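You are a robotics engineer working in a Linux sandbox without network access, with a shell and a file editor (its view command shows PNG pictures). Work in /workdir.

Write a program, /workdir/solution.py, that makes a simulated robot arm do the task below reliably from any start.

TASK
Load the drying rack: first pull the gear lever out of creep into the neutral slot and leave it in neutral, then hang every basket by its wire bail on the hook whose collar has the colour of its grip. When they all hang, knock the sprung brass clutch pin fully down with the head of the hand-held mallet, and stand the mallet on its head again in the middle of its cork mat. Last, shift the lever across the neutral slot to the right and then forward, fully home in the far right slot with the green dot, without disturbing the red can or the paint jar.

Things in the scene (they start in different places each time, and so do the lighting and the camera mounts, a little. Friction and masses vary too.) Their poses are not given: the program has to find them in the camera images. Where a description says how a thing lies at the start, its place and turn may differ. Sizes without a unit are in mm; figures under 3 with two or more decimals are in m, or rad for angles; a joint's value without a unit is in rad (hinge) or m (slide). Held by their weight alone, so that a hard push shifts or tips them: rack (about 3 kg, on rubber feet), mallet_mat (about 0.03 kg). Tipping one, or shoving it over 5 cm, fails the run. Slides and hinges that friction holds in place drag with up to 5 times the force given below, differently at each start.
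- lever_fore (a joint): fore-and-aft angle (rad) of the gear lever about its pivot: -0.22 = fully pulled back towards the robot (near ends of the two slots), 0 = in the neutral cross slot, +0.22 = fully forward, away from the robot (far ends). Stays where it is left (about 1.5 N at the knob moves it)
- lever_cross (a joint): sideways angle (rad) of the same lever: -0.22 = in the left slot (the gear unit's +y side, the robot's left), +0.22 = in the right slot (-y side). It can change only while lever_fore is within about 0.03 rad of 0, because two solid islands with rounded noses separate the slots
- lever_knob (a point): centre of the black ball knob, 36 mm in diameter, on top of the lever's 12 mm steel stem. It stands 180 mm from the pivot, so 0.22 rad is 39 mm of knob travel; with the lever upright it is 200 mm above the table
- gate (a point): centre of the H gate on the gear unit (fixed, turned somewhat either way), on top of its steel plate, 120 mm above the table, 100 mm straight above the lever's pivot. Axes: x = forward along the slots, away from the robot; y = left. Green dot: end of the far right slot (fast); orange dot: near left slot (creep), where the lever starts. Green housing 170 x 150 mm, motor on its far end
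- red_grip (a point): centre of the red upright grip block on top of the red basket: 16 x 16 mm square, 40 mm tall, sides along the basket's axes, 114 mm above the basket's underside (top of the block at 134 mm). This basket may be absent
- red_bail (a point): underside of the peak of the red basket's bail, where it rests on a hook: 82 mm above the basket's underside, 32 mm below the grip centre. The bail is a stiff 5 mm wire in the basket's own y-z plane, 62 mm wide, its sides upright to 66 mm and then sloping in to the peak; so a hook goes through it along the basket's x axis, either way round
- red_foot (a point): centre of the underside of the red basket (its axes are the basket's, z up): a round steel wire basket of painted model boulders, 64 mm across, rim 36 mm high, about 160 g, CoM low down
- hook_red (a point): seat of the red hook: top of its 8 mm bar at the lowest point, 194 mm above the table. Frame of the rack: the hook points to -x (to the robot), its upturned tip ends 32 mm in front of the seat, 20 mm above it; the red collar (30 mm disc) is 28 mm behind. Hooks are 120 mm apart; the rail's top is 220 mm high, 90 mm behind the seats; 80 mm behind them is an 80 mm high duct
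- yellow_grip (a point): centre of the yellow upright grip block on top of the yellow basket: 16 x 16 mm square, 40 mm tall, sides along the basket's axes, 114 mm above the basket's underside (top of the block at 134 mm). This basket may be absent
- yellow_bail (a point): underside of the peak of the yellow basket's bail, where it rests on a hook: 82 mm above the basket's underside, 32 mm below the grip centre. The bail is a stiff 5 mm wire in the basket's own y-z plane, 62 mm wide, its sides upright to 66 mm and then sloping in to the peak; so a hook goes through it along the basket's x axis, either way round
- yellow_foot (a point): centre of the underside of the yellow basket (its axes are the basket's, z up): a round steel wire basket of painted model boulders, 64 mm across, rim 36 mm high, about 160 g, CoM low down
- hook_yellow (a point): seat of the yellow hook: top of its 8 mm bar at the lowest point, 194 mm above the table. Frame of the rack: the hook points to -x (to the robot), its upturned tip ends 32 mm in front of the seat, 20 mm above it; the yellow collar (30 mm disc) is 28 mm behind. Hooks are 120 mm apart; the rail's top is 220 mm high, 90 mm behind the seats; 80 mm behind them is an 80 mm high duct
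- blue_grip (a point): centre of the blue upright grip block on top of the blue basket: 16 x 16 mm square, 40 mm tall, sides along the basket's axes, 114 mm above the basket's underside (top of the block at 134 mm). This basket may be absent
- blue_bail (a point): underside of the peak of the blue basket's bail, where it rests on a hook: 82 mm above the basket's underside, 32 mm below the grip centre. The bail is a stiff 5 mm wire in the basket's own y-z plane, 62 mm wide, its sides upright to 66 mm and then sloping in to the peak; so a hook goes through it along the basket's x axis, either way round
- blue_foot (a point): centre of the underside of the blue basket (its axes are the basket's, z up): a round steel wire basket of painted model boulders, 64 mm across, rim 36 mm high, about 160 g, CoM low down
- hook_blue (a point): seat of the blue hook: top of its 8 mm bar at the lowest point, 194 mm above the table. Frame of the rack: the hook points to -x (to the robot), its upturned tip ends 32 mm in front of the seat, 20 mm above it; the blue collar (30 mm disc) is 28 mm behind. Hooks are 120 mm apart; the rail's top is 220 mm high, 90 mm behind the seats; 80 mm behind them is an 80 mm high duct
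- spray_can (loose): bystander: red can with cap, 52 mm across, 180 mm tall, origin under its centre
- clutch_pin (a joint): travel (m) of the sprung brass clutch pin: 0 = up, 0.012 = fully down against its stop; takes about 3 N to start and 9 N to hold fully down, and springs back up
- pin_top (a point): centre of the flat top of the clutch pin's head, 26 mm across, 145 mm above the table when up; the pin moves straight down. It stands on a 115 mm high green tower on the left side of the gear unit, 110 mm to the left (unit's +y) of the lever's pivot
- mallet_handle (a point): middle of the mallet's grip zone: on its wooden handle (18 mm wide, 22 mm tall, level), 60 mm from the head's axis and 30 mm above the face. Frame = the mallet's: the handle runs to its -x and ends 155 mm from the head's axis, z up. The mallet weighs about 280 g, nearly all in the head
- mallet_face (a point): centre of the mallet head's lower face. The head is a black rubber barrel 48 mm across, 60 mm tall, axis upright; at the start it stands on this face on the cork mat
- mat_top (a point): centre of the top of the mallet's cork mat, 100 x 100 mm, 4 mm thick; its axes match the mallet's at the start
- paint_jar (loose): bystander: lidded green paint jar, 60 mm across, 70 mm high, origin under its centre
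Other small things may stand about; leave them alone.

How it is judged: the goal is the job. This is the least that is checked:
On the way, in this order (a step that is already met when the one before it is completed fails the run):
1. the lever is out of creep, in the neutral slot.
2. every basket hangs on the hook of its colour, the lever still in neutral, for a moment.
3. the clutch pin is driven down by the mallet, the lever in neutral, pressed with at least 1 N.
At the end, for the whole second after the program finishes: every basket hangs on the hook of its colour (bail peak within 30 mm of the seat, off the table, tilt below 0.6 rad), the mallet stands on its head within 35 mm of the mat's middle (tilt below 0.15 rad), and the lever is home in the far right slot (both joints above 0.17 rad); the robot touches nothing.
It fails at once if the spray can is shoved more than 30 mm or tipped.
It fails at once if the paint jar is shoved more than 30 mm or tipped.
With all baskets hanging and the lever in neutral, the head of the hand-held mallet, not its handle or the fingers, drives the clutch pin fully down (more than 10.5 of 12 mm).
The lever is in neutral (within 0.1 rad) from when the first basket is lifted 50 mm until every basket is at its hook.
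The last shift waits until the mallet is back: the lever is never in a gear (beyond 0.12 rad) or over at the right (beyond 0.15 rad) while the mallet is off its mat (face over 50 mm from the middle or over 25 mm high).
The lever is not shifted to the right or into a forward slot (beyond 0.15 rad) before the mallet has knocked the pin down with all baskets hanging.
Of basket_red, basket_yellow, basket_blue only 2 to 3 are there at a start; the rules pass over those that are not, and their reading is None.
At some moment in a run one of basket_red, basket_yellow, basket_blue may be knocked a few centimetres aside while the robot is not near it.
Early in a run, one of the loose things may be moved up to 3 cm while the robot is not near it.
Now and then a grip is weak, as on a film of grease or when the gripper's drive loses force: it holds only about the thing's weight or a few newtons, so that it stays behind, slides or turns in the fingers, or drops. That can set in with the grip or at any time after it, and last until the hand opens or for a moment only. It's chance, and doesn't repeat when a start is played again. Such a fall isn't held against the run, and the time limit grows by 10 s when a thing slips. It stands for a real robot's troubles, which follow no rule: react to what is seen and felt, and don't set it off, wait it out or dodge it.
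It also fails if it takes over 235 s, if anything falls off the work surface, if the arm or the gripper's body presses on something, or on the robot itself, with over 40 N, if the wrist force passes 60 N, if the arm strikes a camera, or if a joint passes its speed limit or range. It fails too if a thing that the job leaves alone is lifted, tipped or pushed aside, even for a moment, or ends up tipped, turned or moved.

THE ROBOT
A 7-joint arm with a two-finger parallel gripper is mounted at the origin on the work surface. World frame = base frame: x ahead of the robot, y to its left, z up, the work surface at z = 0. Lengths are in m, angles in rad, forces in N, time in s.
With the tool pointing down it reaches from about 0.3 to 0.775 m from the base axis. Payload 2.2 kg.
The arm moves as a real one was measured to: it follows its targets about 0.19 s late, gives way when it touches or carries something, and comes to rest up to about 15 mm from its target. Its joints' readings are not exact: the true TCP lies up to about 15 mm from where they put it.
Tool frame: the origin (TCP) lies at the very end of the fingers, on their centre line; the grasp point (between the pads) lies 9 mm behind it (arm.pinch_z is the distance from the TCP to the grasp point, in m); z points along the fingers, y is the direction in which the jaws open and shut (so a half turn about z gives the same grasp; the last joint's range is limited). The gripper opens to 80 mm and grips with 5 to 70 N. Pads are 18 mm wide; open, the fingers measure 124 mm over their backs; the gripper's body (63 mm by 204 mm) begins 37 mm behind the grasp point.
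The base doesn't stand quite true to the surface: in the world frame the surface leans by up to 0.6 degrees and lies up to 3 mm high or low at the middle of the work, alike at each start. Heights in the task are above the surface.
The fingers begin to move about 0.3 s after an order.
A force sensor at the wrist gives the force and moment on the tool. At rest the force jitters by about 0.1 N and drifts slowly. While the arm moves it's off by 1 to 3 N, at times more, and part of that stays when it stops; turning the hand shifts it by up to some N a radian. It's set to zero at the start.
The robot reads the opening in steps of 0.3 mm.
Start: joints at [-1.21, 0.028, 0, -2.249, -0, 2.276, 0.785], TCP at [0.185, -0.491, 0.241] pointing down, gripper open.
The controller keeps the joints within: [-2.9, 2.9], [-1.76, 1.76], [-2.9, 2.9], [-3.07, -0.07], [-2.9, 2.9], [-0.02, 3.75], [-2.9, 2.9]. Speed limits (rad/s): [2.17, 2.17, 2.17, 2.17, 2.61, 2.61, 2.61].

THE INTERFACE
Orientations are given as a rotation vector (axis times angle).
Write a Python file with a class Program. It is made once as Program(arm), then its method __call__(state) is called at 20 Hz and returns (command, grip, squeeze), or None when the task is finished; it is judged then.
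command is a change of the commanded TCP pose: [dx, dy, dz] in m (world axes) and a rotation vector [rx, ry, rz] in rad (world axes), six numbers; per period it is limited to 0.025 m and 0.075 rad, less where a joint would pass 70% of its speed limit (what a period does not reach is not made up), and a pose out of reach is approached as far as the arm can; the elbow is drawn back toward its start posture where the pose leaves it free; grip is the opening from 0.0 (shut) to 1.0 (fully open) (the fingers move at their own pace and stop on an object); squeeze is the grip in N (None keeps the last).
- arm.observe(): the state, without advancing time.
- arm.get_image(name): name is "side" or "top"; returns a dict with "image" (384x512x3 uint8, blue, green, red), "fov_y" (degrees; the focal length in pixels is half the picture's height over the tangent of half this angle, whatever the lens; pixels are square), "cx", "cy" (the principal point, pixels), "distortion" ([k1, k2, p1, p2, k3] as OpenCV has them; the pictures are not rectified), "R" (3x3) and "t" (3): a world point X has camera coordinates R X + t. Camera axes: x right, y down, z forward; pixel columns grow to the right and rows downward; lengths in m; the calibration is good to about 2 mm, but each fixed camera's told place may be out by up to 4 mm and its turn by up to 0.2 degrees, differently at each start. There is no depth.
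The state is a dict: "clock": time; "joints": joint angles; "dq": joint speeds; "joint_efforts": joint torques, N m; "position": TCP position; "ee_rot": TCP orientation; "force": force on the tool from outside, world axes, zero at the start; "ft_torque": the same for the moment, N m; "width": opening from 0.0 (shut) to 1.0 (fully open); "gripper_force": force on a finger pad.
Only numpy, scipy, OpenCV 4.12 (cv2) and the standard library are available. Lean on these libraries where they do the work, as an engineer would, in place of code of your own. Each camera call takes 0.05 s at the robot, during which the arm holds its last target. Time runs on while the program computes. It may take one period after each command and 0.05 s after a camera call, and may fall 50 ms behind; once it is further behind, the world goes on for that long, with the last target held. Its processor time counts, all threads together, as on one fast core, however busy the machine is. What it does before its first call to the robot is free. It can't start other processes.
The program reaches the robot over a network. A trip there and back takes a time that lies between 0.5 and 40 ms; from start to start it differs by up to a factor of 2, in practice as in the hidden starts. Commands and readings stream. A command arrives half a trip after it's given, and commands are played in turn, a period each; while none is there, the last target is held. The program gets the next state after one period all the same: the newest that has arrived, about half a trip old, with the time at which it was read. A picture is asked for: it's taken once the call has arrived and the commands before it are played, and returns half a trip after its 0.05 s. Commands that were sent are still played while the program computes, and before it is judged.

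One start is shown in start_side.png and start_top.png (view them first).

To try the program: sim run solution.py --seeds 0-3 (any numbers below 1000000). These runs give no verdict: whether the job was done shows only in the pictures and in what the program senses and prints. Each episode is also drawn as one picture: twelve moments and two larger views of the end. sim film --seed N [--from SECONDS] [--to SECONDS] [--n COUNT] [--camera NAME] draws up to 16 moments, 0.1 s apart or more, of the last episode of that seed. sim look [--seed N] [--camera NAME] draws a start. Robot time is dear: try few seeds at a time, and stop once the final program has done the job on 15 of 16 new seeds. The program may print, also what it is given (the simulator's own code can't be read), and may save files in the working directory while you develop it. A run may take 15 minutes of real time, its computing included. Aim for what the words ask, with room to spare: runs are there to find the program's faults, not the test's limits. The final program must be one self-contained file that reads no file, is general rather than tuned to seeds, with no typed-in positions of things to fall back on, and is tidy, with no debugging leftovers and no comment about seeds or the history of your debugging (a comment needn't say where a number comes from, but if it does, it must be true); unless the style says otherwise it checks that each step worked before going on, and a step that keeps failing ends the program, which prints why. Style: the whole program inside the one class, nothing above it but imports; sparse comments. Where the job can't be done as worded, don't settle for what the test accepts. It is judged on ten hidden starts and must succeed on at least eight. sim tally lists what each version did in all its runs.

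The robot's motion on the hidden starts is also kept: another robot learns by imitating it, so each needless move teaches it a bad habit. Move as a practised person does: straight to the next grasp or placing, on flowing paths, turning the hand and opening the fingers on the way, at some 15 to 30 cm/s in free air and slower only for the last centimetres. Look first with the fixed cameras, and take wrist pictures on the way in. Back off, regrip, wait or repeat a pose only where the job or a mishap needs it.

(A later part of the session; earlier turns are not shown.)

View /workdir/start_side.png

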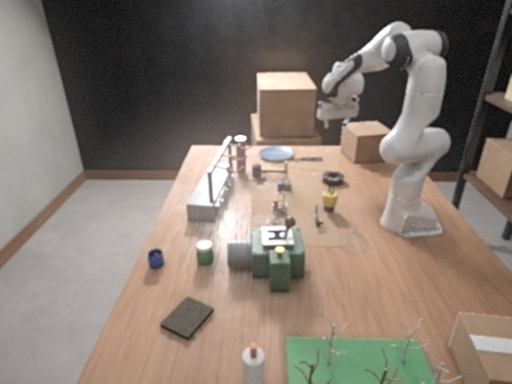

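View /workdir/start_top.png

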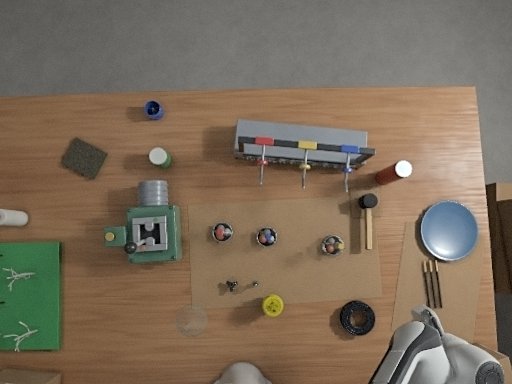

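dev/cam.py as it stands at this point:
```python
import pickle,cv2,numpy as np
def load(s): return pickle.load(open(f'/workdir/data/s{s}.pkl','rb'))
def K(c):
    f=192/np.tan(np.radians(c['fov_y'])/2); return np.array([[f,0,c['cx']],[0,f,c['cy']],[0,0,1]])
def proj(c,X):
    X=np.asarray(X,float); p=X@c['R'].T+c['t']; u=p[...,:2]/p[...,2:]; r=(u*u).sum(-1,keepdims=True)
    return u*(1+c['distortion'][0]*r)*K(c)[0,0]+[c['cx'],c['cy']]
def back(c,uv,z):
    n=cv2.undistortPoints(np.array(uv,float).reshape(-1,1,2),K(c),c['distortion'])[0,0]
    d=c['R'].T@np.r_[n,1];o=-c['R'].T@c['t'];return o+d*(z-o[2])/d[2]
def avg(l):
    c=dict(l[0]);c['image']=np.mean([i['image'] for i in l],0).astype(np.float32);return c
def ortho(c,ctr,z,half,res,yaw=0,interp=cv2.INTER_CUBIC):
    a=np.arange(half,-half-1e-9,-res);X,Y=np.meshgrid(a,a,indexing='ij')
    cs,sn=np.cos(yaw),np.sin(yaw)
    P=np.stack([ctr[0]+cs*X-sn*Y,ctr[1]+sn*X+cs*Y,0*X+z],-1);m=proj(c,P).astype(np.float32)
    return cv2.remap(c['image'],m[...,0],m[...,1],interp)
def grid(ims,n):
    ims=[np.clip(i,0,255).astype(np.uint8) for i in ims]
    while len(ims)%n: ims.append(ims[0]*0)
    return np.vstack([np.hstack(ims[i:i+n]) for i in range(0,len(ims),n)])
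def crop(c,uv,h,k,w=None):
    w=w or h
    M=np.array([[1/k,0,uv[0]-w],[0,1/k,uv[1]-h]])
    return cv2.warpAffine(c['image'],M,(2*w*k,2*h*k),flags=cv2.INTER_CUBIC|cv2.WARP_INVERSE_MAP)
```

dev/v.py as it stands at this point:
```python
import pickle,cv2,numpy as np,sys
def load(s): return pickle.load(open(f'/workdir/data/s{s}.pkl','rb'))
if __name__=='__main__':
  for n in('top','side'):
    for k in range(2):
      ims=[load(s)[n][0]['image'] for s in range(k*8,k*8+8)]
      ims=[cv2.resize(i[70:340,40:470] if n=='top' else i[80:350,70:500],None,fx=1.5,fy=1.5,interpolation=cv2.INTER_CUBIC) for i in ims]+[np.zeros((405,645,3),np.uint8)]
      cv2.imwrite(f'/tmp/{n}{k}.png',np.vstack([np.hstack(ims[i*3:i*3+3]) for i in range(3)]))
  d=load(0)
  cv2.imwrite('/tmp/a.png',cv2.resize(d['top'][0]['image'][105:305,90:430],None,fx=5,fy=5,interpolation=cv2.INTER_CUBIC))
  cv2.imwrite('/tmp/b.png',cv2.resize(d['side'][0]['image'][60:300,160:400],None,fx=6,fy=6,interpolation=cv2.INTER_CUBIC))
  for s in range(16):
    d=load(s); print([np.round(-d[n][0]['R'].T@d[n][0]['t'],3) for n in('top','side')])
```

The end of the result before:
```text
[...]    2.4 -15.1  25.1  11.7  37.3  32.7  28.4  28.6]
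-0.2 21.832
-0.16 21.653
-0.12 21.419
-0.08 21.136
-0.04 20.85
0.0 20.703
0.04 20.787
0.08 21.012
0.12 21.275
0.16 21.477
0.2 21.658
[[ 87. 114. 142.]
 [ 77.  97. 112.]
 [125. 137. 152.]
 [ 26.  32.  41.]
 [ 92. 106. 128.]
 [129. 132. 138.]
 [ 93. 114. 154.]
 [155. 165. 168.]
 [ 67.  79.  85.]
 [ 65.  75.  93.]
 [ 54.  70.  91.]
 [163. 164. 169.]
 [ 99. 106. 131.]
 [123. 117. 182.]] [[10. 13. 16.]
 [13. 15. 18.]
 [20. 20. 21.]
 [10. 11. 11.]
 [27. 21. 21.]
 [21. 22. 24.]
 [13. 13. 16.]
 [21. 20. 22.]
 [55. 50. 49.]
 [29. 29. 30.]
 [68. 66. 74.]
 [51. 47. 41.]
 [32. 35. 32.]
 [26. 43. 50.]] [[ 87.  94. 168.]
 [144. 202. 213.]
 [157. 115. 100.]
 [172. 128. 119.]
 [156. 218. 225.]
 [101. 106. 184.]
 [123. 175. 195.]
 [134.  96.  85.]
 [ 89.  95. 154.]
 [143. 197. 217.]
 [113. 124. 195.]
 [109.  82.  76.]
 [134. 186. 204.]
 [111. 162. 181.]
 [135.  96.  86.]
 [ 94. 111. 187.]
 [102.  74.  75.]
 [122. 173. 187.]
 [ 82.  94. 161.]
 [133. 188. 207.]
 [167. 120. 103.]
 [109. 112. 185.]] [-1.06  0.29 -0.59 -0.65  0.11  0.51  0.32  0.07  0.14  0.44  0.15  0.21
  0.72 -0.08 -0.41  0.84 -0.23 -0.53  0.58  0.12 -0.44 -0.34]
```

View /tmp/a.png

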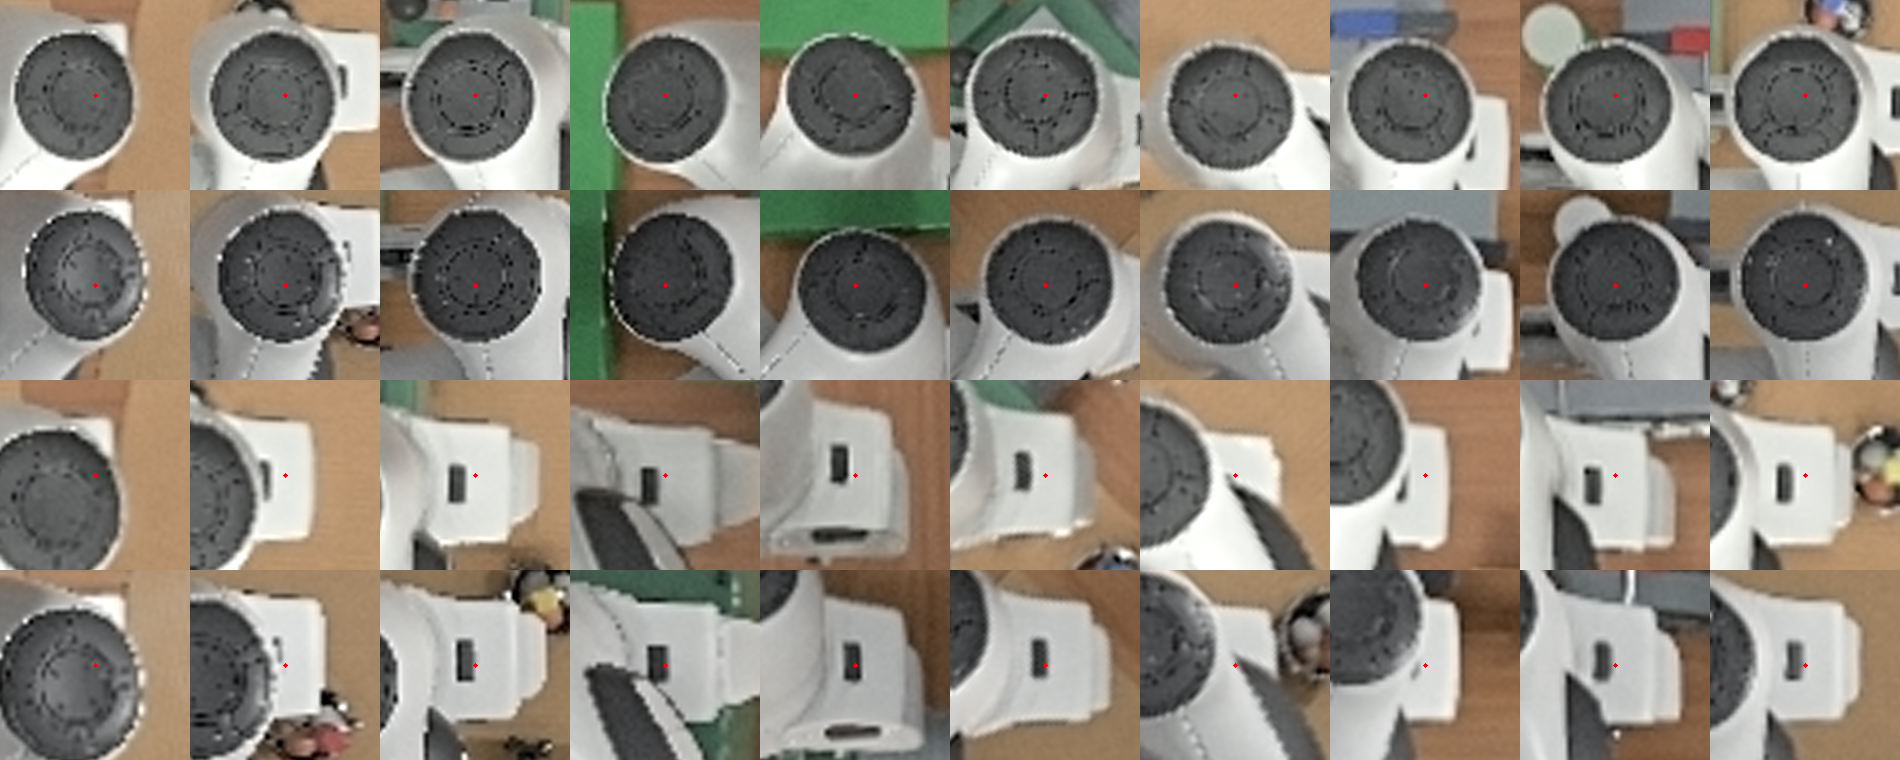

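```bash
cd /workdir/dev; cat > p0.py <<'E'
import itertools

import cv2
import numpy as np
from scipy.ndimage import gaussian_filter1d, maximum_filter
from scipy.optimize import least_squares
from scipy.spatial.transform import Rotation
from scipy.special import expit


class Program:
    """Lever to neutral, baskets onto their hooks, clutch pin down with the mallet, lever home.

    A thing's place is (x, y, z, yaw). A hand pose is the grasp point with yaw, pitch and roll.
    """

    PAINT = {"red": (90, 92, 185), "yellow": (120, 190, 205), "blue": (160, 105, 85)}
    LINKS = ((0, .333, 0), (0, 0, -1), (0, .316, 1), (.0825, 0, 1),
             (-.0825, .384, -1), (0, 0, 1), (.088, 0, 1), (0, .2192, 0))
    CAP, CAP_RADIUS, LABEL = (0, 0, -.298), .032, (0, .055, -.15)

    class Failed(Exception):
        pass

E
cat > pv.py <<'E'
    # Geometry

    @staticmethod
    def _at(place, points):
        c, s = np.cos(place[3]), np.sin(place[3])
        return np.asarray(points, float) @ np.array([[c, s, 0], [-s, c, 0], [0, 0, 1]]) + place[:3]

    @staticmethod
    def _wrap(angle, period=2 * np.pi):
        return (angle + period / 2) % period - period / 2

    @staticmethod
    def _grid(xs, ys, zs):
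        return np.array(list(itertools.product(xs, ys, zs)))

    @staticmethod
    def _knob(fore, cross):
        stem = np.array([np.tan(fore), -np.tan(cross), 1])
        return .18 * stem / np.linalg.norm(stem) + (0, 0, .02)

    def _frames(self, joints):
        frames = [np.eye(4)]
        for (a, d, sa), q in zip(self.LINKS, [*joints, -np.pi / 4]):
            ca, c, s = 1 - abs(sa), np.cos(q), np.sin(q)
            frames.append(frames[-1] @ np.array([[c, -s, 0, a], [s * ca, c * ca, -sa, -d * sa],
                                                 [s * sa, c * sa, ca, d * ca], [0, 0, 0, 1]]))
        return frames

    # Pictures

    def _picture(self, name="top"):
        cam = dict(self.arm.get_image(name))
        cam["image"] = cam["image"].astype(np.float32)
        cam["f"] = len(cam["image"]) / 2 / np.tan(np.radians(cam["fov_y"]) / 2)
        cam["eye"] = -cam["R"].T @ cam["t"]
        return cam

    @staticmethod
    def _project(cam, points):
        p = np.asarray(points) @ cam["R"].T + cam["t"]
        x, y = p[..., 0] / p[..., 2], p[..., 1] / p[..., 2]
        k1, k2, p1, p2, k3 = cam["distortion"]
        r = x * x + y * y
        k = 1 + r * (k1 + r * (k2 + r * k3)) + 2 * (p1 * y + p2 * x)
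        return np.stack([x * k + p2 * r, y * k + p1 * r], -1) * cam["f"] + (cam["cx"], cam["cy"])

    def _sample(self, cam, points):
        pixels = self._project(cam, points).astype(np.float32)
        return cv2.remap(cam["image"], pixels, None, cv2.INTER_LINEAR, borderMode=cv2.BORDER_REPLICATE)

    def _search(self, cam, height, feature, template, size, count, yaws=(0,)):
        """Best places for a flat template in a feature map of the plane at this height."""
        step = .004
        xs, ys = np.arange(.15, .95, step), np.arange(-.6, .6, step)
        plane = np.stack(np.meshgrid(xs, ys, [height], indexing="ij"), -1)[:, :, 0]
        seen = feature(*cv2.split(cv2.cvtColor(self._sample(cam, plane) / 255, cv2.COLOR_BGR2HSV)))
        n = round(size / step)
        u, v = np.mgrid[-n:n + 1, -n:n + 1] * step
        scores = np.array([cv2.filter2D(np.float32(seen), -1, np.float32(
            template(u * np.cos(a) + v * np.sin(a), v * np.cos(a) - u * np.sin(a)))) for a in yaws])
        best = cv2.GaussianBlur(scores.max(0), (3, 3), 0)
        i, j = np.nonzero((best == maximum_filter(best, 11)) & (best > 1))
        return [np.array([xs[i[k]], ys[j[k]], 0, yaws[scores[:, i[k], j[k]].argmax()]])
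                for k in np.argsort(-best[i, j])[:count]]

    def _outlines(self, cam, place, shapes):
        points = self._at(place, np.vstack([p for p, _ in shapes]))
        ends = np.cumsum([0] + [len(p) for p, _ in shapes])
        pixels, scale = self._project(cam, points), cam["f"] / (points @ cam["R"][2] + cam["t"][2])
        return [(pixels[a:b], r * scale[a]) for a, b, (_, r) in zip(ends, ends[1:], shapes)]

    def _patch(self, cam, place, shapes):
        mask = np.zeros(cam["image"].shape[:2], np.uint8)
        for corners, radius in self._outlines(cam, place, shapes):
            hull = cv2.convexHull(np.int32(corners.round()))
            cv2.fillConvexPoly(mask, hull, 1)
            cv2.polylines(mask, [hull], True, 1, int(2 * radius + 5))
        rows, columns = np.nonzero(mask)
        return np.c_[columns, rows].astype(float), cam["image"][rows, columns]

    def _render(self, cam, place, shapes, pixels):
        """Share of each pixel taken by the background and by each ball, rod or convex solid in turn."""
        layers, free = [], np.ones(len(pixels))
        for corners, radius in self._outlines(cam, place, shapes)[::-1]:
            if len(corners) > 2:
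                hull = corners[cv2.convexHull(np.float32(corners), returnPoints=False)[:, 0]]
                edges = np.diff(hull, axis=0, append=hull[:1])
                normals = edges[:, ::-1] * (1, -1) / np.hypot(*edges.T)[:, None]
                distance = (normals @ pixels.T - (normals * hull).sum(1)[:, None]).max(0)
            else:
                d, rod = pixels - corners[0], corners[-1] - corners[0]
                if len(corners) == 2:
                    d -= np.outer(np.clip(d @ rod / (rod @ rod + 1e-9), 0, 1), rod)
                distance = np.sqrt(d[:, 0] ** 2 + d[:, 1] ** 2)
            layers.append(free * expit((radius - distance) / .3))
            free = free - layers[-1]
        return np.array([free] + layers[::-1]).T

    def _fit(self, cam, model, start, free, steps=8):
        """Refine a place and any joint values after it; gives them, the layers' colours and the match."""
        pixels, seen = self._patch(cam, start, model(*start[4:]))
        unit = np.diag([.001] * 3 + [.02] * (len(start) - 3))[list(free)]

        def paint(change):
            state = start + (change - 1) @ unit
            layers = self._render(cam, state, model(*state[4:]), pixels)
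            colours = np.linalg.solve(layers.T @ layers + .1 * np.eye(layers.shape[1]),
                                      layers.T @ seen + .1 * seen.mean(0))
            return state, colours, (layers @ colours - seen).ravel()

        found = least_squares(lambda x: paint(x)[2], np.ones(len(free)), max_nfev=steps, ftol=2e-3)
        state, colours, error = paint(found.x)
        return state, colours, 1 - error.var() / seen.var(0).mean()

    # Finding things

    def _rack_shapes(self):
        rail = [(self._grid((.082, .098), (-.16, .16), (.205, .22)), 0)]
        return rail + [(self._grid((.08, .1), (y - .025, y + .025), (.223,)), 0) for y in (-.12, 0, .12)]

    def _gear_shapes(self, fore, cross):
        knob = self._knob(fore, cross)
        return [(self._grid((-.022, .022), (.09, .13), (.115,)), 0),
                (self._grid((-.05, .05), (-.05, .05), (.114, .12)), 0),
                (self._grid((-.03, .03), (-.03, .029), (.12,)), 0),
                ([(.022, 0, .118), (.034, 0, .118)], .0135), ([(-.022, 0, .118), (-.034, 0, .118)], .0135),
                ([(.041, -.02, .12)], .006), ([(-.041, .02, .12)], .006), ([(0, .11, .143)], .0135),
                ([knob * (.56, .56, 0) + (0, 0, .118), knob], .006), ([knob], .018)]

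    def _basket_shapes(self):
        body = [([(0, 0, .003)], .036), ([(0, 0, .035)], .0327), ([(0, 0, .029)], .0284)]
        boulders = [([(0, .0168, .025)], .0073), ([(.0119, .0068, .025)], .0107),
                    ([(-.0124, .0042, .025)], .0114), ([(.0024, -.0151, .025)], .0117)]
        bail = [([(0, y, .066), (0, 0, .085)], .0023) for y in (.031, -.031)]
        grip = [(self._grid((-.008, .008), (-.008, .008), (.094, .134)), 0)]
        return body + boulders + bail + grip

    def _mallet_shapes(self):
        return [(self._grid((-.155, 0), (-.009, .009), (.023, .045)), 0),
                (self._grid((-.155, 0), (-.009, .009), (.045,)), 0),
                ([(0, 0, .008), (0, 0, .06)], .024), ([(0, 0, .063)], .0235)]

    def _find_rack(self, cam):
        tests = {"red": lambda h, s, v: ((h < 10) | (h > 330)) & (s > .3) & (v > .3),
                 "yellow": lambda h, s, v: (abs(h - 55) < 16) & (s > .25) & (v > .45),
                 "blue": lambda h, s, v: (abs(h - 228) < 25) & (s > .25) & (v > .25)}
        spots = [self._search(cam, .223, test, lambda u, v: np.where(np.hypot(u * 1.4, v) < .028, 1, -1), .036, 5)
                 for test in tests.values()]

        def misfit(plates):
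            a, b, c = sorted(plates, key=lambda p: p[1])
            return np.linalg.norm(a + c - 2 * b) + abs(np.linalg.norm(a - c) - .24)

        plates = min(itertools.product(*spots), key=misfit, default=None)
        if plates is None or misfit(plates) > .04:
            raise self.Failed("the rack is not in sight")
        order = np.argsort([p[1] for p in plates])
        along = plates[order[2]] - plates[order[0]]
        place = np.r_[np.mean(plates, 0)[:3], np.arctan2(-along[0], along[1])]
        place[:3] = self._at(place, (-.09, 0, 0))
        place = self._fit(cam, self._rack_shapes, place, (0, 1, 3))[0]
        return place, {list(tests)[k]: y for k, y in zip(order, (-.12, 0, .12))}

    def _find_gear(self, cam):
        def template(u, v):
            plate = (abs(u) < .05) & (abs(v) < .05)
            green = (abs(u) < .083) & (abs(v + .005) < .077) | (abs(u) < .03) & (abs(v - .1) < .033)
            return np.where(plate, -1.5, np.where(green, 1, -.2))

        spots = self._search(cam, .11, lambda h, s, v: (abs(h - 135) < 45) & (s > .14), template, .14, 1,
                             np.arange(-.9, .91, .1))
        for spot in spots:
            state, _, match = self._fit(cam, self._gear_shapes, np.r_[spot, -.22, -.22], (0, 1, 3))
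            state, _, match = self._fit(cam, self._gear_shapes, state, (0, 1, 3, 4, 5))
            if match > .55:
                return state[:4], state[4:]
        raise self.Failed("the gear unit is not in sight")

    def _find_can(self, cam):
        def rate(spot):
            body = self._sample(cam, self._at(spot, [[(0, 0, z) for z in np.linspace(0, .06, 5)]]))[0]
            return np.mean((body[:, 2] - 2 * body[:, 1] + body[:, 0]) / (body.sum(1) + 30))

        spots = self._search(cam, .18, lambda h, s, v: (s < .2) & (v > .45),
                             lambda u, v: np.where(np.hypot(u, v) < .027, 1, -.5), .036, 8)
        if not spots:
            raise self.Failed("the spray can is not in sight")
        return max(spots, key=rate)

    def _edges(self, cam, places, points, normals):
        """Strength of the colour steps across straight edges, for a thing tried at each place."""
        inner, outer = (self._sample(cam, [self._at(p, points + k * normals).reshape(-1, 3) for p in places])
                        for k in (-.002, .002))
        step = ((inner - outer) / (inner + outer + 20)).reshape(len(places), *points.shape)
        return np.sqrt(np.linalg.norm(np.median(step, 2), axis=-1)).mean(1)

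    def _find_mallet(self, cam, near=None):
        spots = self._search(cam, .055, lambda h, s, v: np.clip((.55 - v) * 4, 0, 1) * np.clip((.5 - s) * 5, 0, 1),
                             lambda u, v: np.where(np.hypot(u, v) < .026, 1, -.6), .04, 5)
        sides = np.array([self._grid(np.linspace(-.15, -.035, 24), (y,), (.045,)) for y in (-.009, .009)])
        found = []
        for spot in spots:
            if near is not None and np.linalg.norm(spot[:2] - near[:2]) > .15:
                continue
            head, colours, match = self._fit(cam, lambda: self._mallet_shapes()[2:], spot, (0, 1))
            if match > .75 and colours[-1].mean() < .8 * colours[0].mean():
                places = [head + (0, 0, 0, a) for a in np.arange(-1.6, 1.6, .01)]
                strength = self._edges(cam, places, sides, np.sign(sides) * (0, 1, 0))
                found.append((strength.max() * match, places[strength.argmax()]))
        strength, place = max(found, key=lambda f: f[0], default=(0, None))
        return place if strength > .15 else None

    def _find_mat(self, cam, mallet):
        run = np.linspace(-.045, .045, 16)
        sides = np.array([self._grid(*xy, (.004,)) for k in (-.05, .05) for xy in (((k,), run), (run, (k,)))])
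        shifts = self._grid(*[np.arange(-.033, .034, .003)] * 2, (0,))
        places = mallet + np.c_[shifts, np.zeros(len(shifts))]
        strength = self._edges(cam, places, sides, np.sign(sides) * (abs(sides) > .049))
        return places[np.argmax(strength * (1 - 8 * np.linalg.norm(shifts, axis=1)))]

    def _rate_basket(self, cam, place, patch):
        """Correlation of the picture with a basket at this place, and the colour of its grip."""
        pixels, seen = patch
        layers = self._render(cam, place, self._basket_shapes(), pixels)
        ground = layers[:, 0] @ seen / layers[:, 0].sum()
        tints = [ground, .8 * ground, (125, 137, 152), (26, 32, 41), (92, 106, 128), (129, 132, 138),
                 (85, 110, 160), (155, 165, 168), (100, 105, 115), (150, 150, 155)]
        rated = []
        for colour, paint in self.PAINT.items():
            a, b = (3 * x - 2 * x.mean(1, keepdims=True) for x in (layers @ np.array(tints + [paint]), seen))
            rated.append((np.corrcoef((a - a.mean(0)).ravel(), (b - b.mean(0)).ravel())[0, 1], colour))
        return max(rated)

    def _fit_basket(self, cam, spot, turns=14):
        patch = self._patch(cam, spot, self._basket_shapes())
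        places = [spot + (0, 0, 0, a) for a in np.arange(turns) * 2 * np.pi / turns]
        rated = [self._rate_basket(cam, p, patch)[0] for p in places]
        place = places[np.argmax(rated)]
        if max(rated) > .35:
            place = self._fit(cam, self._basket_shapes, place, (0, 1, 3))[0]
        return *self._rate_basket(cam, place, patch), place

    def _basket_spots(self, cam):
        return self._search(cam, .03, lambda h, s, v: (s < .25) | (v < .2) | (abs(h - 27) > 17),
                            lambda u, v: np.where(np.hypot(u, v) < .034, 1, -.8), .044, 12)

E
cat > t1.py <<'E'
from cam import *
import time
exec(open('p0.py').read()+open('pv.py').read())
class A:
    def get_image(s,n): return s.d[n][0]
P=Program();P.arm=A();out={};o=[]
np.set_printoptions(precision=3,suppress=True,linewidth=200)
for s in range(48):
    P.arm.d=load(s);c=P._picture();T=[time.process_time()];tk=lambda:T.append(time.process_time())
    try:
        r,hk=P._find_rack(c);tk();g,l=P._find_gear(c);tk();can=P._find_can(c);tk();m=P._find_mallet(c);tk();mat=P._find_mat(c,m);tk()
    except Exception as e: print(s,repr(e));continue
    B=sorted([P._fit_basket(c,x) for x in P._basket_spots(c)],key=lambda b:-b[0]);tk()
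    print(s,l,'can',can[:2],'m',m,(mat-m)[:2],[(round(float(b[0]),2),b[1][0],round(float(P._wrap(b[2][3])),2)) for b in B[:4]])
    out[s]=dict(rack=r,hooks=hk,gear=g,lever=l,can=can,mallet=m,mat=mat,baskets={b[1]:b[2] for b in B[::-1] if b[0]>.7})
    for b in out[s]['baskets'].values(): o.append(ortho(c,b,.027,.04,.0007,b[3]))
print(np.diff(T));pickle.dump(out,open('scenes.pkl','wb'));cv2.imwrite('/tmp/a.png',grid(o,16))
E
export OMP_NUM_THREADS=1; python3 t1.py
```

View /tmp/a.png

```text
0 TypeError("unsupported operand type(s) for +: 'NoneType' and 'float'")
1 [-0.188 -0.214] can [0.778 0.14 ] m [ 0.567 -0.366  0.    -0.09 ] [-0.006 -0.003] [(0.84, 'b', -0.65), (0.83, 'y', 0.11), (0.77, 'r', 0.52), (0.44, 'y', 0.98)]
2 TypeError("unsupported operand type(s) for +: 'NoneType' and 'float'")
3 TypeError("unsupported operand type(s) for +: 'NoneType' and 'float'")
4 TypeError("unsupported operand type(s) for +: 'NoneType' and 'float'")
5 TypeError("unsupported operand type(s) for +: 'NoneType' and 'float'")
6 TypeError("unsupported operand type(s) for +: 'NoneType' and 'float'")
7 TypeError("unsupported operand type(s) for +: 'NoneType' and 'float'")
8 TypeError("unsupported operand type(s) for +: 'NoneType' and 'float'")
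9 TypeError("unsupported operand type(s) for +: 'NoneType' and 'float'")
10 TypeError("unsupported operand type(s) for +: 'NoneType' and 'float'")
11 TypeError("unsupported operand type(s) for +: 'NoneType' and 'float'")
12 TypeError("unsupported operand type(s) for +: 'NoneType' and 'float'")
13 TypeError("unsupported operand type(s) for +: 'NoneType' and 'float'")
14 TypeError("unsupported operand type(s) for +: 'NoneType' and 'float'")
15 TypeError("unsupported operand type(s) for +: 'NoneType' and 'float'")
16 TypeError("unsupported operand type(s) for +: 'NoneType' and 'float'")
17 TypeError("unsupported operand type(s) for +: 'NoneType' and 'float'")
18 TypeError("unsupported operand type(s) for +: 'NoneType' and 'float'")
19 TypeError("unsupported operand type(s) for +: 'NoneType' and 'float'")
20 TypeError("unsupported operand type(s) for +: 'NoneType' and 'float'")
21 TypeError("unsupported operand type(s) for +: 'NoneType' and 'float'")
22 TypeError("unsupported operand type(s) for +: 'NoneType' and 'float'")
23 TypeError("unsupported operand type(s) for +: 'NoneType' and 'float'")
24 TypeError("unsupported operand type(s) for +: 'NoneType' and 'float'")
25 TypeError("unsupported operand type(s) for +: 'NoneType' and 'float'")
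26 TypeError("unsupported operand type(s) for +: 'NoneType' and 'float'")
27 TypeError("unsupported operand type(s) for +: 'NoneType' and 'float'")
28 [-0.198 -0.206] can [ 0.626 -0.52 ] m [ 0.47  -0.357  0.     0.07 ] [0.    0.006] [(0.8, 'b', 0.11), (0.42, 'b', 1.4), (0.38, 'y', -2.68), (0.27, 'b', 2.24)]
29 TypeError("unsupported operand type(s) for +: 'NoneType' and 'float'")
30 TypeError("unsupported operand type(s) for +: 'NoneType' and 'float'")
31 TypeError("unsupported operand type(s) for +: 'NoneType' and 'float'")
32 TypeError("unsupported operand type(s) for +: 'NoneType' and 'float'")
33 TypeError("unsupported operand type(s) for +: 'NoneType' and 'float'")
34 TypeError("unsupported operand type(s) for +: 'NoneType' and 'float'")
35 TypeError("unsupported operand type(s) for +: 'NoneType' and 'float'")
36 TypeError("unsupported operand type(s) for +: 'NoneType' and 'float'")
37 TypeError("unsupported operand type(s) for +: 'NoneType' and 'float'")
38 TypeError("unsupported operand type(s) for +: 'NoneType' and 'float'")
39 TypeError("unsupported operand type(s) for +: 'NoneType' and 'float'")
40 TypeError("unsupported operand type(s) for +: 'NoneType' and 'float'")
41 TypeError("unsupported operand type(s) for +: 'NoneType' and 'float'")
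42 TypeError("unsupported operand type(s) for +: 'NoneType' and 'float'")
43 TypeError("unsupported operand type(s) for +: 'NoneType' and 'float'")
44 TypeError("unsupported operand type(s) for +: 'NoneType' and 'float'")
45 TypeError("unsupported operand type(s) for +: 'NoneType' and 'float'")
46 TypeError("unsupported operand type(s) for +: 'NoneType' and 'float'")
47 TypeError("unsupported operand type(s) for +: 'NoneType' and 'float'")
[0.035 0.094 0.009 0.038]
```

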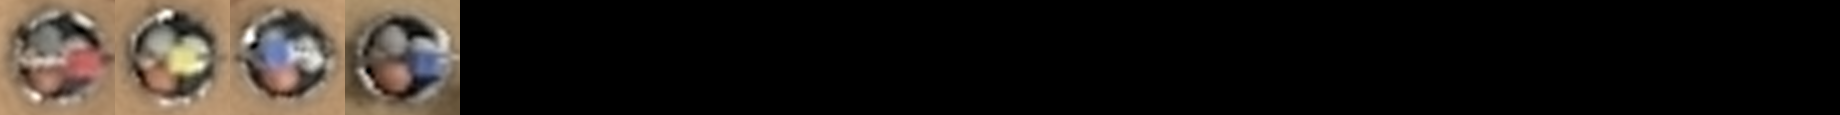

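```bash
cd /workdir/dev; export OMP_NUM_THREADS=1; cat > t2.py <<'E'
from cam import *
exec(open('p0.py').read()+open('pv.py').read())
class A:
    def get_image(s,n): return s.d[n][0]
self=P=Program();P.arm=A();o=[]
np.set_printoptions(precision=2,suppress=True,linewidth=200)
for s in list(range(12))+[20,28,34,41,25,18]:
    P.arm.d=load(s);cam=P._picture();r,_=P._find_rack(cam)
    spots = self._search(cam, .055, lambda h, s, v: np.clip((.55 - v) * 4, 0, 1) * np.clip((.5 - s) * 5, 0, 1),lambda u, v: np.where(np.hypot(u, v) < .026, 1, -.6), .04, 5)
    sides = np.array([self._grid(np.linspace(-.15, -.035, 24), (y,), (.045,)) for y in (-.009, .009)]);L=[]
    for spot in spots:
        head, colours, match = self._fit(cam, lambda: self._mallet_shapes()[2:], spot, (0, 1))
        places = [head + (0, 0, 0, a) for a in np.arange(-1.6, 1.6, .01)]
        st = self._edges(cam, places, sides, np.sign(sides) * (0, 1, 0));L.append(np.r_[head[:2],match,colours[-1].mean()/colours[0].mean(),st.max()])
        if head[1]<-.2 and .38<head[0]<.62: p=places[st.argmax()];im=ortho(cam,P._at(p,(-.05,0,0)),.045,.12,.00075,p[3]);im[::4,[148,172]]=255;o.append(im)
    print(s,np.median(P._sample(cam,P._at(r,[P._grid((.16,),np.linspace(-.15,.15,20),(.08,))]))[0],0),*L)
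cv2.imwrite('/tmp/a.png',grid(o,6))
E
python3 t2.py
```

View /tmp/a.png

```text
0 [151.6  151.51 144.54] [ 0.5  -0.3   0.54  0.61  0.46] [ 0.72 -0.27  0.27  0.68  0.35] [0.69 0.13 0.31 0.73 0.4 ] [ 0.24 -0.34  0.49  0.71  0.21] [ 0.2  -0.34  0.18  1.23  0.17]
1 [132.23 128.82 123.24] [ 0.57 -0.37  0.88  0.35  0.42] [0.88 0.26 0.68 0.55 0.18] [ 0.16 -0.57  0.52  0.62  0.46] [ 0.75 -0.23  0.22  0.73  0.34] [ 0.24 -0.33  0.47  0.63  0.19]
2 [137.98 136.61 127.61] [ 0.47 -0.41  0.64  0.47  0.44] [ 0.73 -0.28  0.19  0.69  0.27] [0.75 0.13 0.27 0.7  0.32] [ 0.36 -0.22  0.08  0.86  0.14] [ 0.25 -0.34  0.34  0.56  0.19]
3 [146.08 146.   141.06] [ 0.5  -0.5   0.68  0.52  0.55] [ 0.67 -0.2   0.28  0.7   0.42] [ 0.51 -0.6   0.06  0.93  0.37] [0.32 0.03 0.44 0.68 0.15] [ 0.44 -0.61  0.45  1.54  0.6 ]
4 [150.88 149.4  142.81] [ 0.44 -0.3   0.63  0.52  0.5 ] [ 0.62 -0.31  0.27  0.68  0.49] [0.64 0.08 0.28 0.7  0.55] [0.32 0.03 0.47 0.65 0.14] [ 0.44 -0.13  0.06  0.89  0.23]
5 [127.96 123.33 118.9 ] [ 0.41 -0.44  0.68  0.45  0.45] [ 0.71 -0.15  0.55  0.61  0.33] [0.69 0.24 0.35 0.65 0.31] [ 0.51 -0.61  0.46  1.19  0.15] [ 0.57 -0.35  0.16  0.79  0.15]
6 [141.55 140.11 135.66] [ 0.45 -0.5   0.65  0.61  0.48] [ 0.62 -0.27  0.33  0.69  0.45] [ 0.43 -0.59  0.23  0.82  0.49] [0.89 0.27 0.57 0.54 0.21] [0.6  0.38 0.37 0.79 0.2 ]
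7 [151.53 149.26 143.49] [ 0.5  -0.46  0.62  0.48  0.55] [ 0.75 -0.23  0.29  0.63  0.37] [ 0.76 -0.1   0.25  0.71  0.36] [0.76 0.01 0.24 0.74 0.29] [0.32 0.02 0.42 0.71 0.14]
8 [135.94 134.94 130.61] [ 0.46 -0.48  0.75  0.45  0.55] [ 0.59 -0.28  0.34  0.65  0.48] [ 0.51 -0.6   0.12  0.88  0.23] [0.59 0.11 0.21 0.74 0.48] [ 0.59 -0.16  0.08  0.84  0.54]
9 [133.89 131.15 127.1 ] [ 0.46 -0.33  0.61  0.53  0.44] [ 0.59 -0.33  0.33  0.68  0.39] [ 0.51 -0.61  0.5   1.34  0.2 ] [0.65 0.05 0.14 0.89 0.51] [0.59 0.33 0.16 0.64 0.25]
10 [129.86 128.7  123.52] [ 0.51 -0.45  0.68  0.49  0.56] [ 0.77 -0.3   0.31  0.68  0.32] [ 0.74 -0.22  0.25  0.73  0.28] [0.32 0.03 0.48 0.72 0.13] [ 0.24 -0.35  0.39  0.57  0.17]
11 [156.99 158.02 147.11] [ 0.43 -0.34  0.53  0.52  0.5 ] [ 0.67 -0.03  0.19  0.78  0.46] [ 0.52 -0.4   0.33  0.68  0.26] [ 0.46 -0.01  0.2   1.14  0.13] [0.5  0.28 0.36 0.71 0.29]
20 [127.94 122.71 118.92] [ 0.59 -0.38  0.61  0.72  0.4 ] [ 0.76 -0.22  0.38  0.66  0.34] [ 0.48 -0.21  0.11  0.86  0.13] [ 0.49 -0.61  0.39  1.22  0.26] [ 0.22 -0.4   0.62  0.45  0.15]
28 [134.93 135.34 127.68] [ 0.47 -0.36  0.77  0.42  0.45] [ 0.65 -0.3   0.23  0.72  0.24] [0.76 0.08 0.23 0.69 0.41] [0.69 0.43 0.47 0.67 0.19] [ 0.24 -0.34  0.48  0.63  0.17]
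34 [132.64 130.66 126.68] [ 0.54 -0.31  0.7   0.62  0.4 ] [0.89 0.26 0.6  0.55 0.15] [ 0.69 -0.33  0.2   0.76  0.26] [ 0.43 -0.59  0.25  0.84  0.43] [0.74 0.35 0.44 0.72 0.21]
41 [148.47 148.97 142.11] [ 0.5  -0.43  0.62  0.66  0.44] [ 0.24 -0.34  0.44  0.79  0.17] [ 0.22 -0.38  0.54  0.57  0.19] [0.58 0.15 0.15 0.64 0.24] [ 0.61 -0.28  0.32  0.69  0.22]
25 [164.38 159.35 154.89] [ 0.6  -0.34  0.56  0.65  0.45] [ 0.77 -0.36  0.52  0.63  0.29] [ 0.16 -0.56  0.44  0.71  0.41] [0.8  0.04 0.36 0.68 0.29] [ 0.24 -0.33  0.34  0.74  0.16]
18 [135.53 133.76 126.51] [ 0.58 -0.38  0.51  0.64  0.48] [ 0.72 -0.3   0.28  0.7   0.3 ] [0.75 0.09 0.27 0.77 0.3 ] [ 0.75 -0.19  0.23  0.8   0.29] [ 0.76 -0.03  0.25  0.78  0.27]
```

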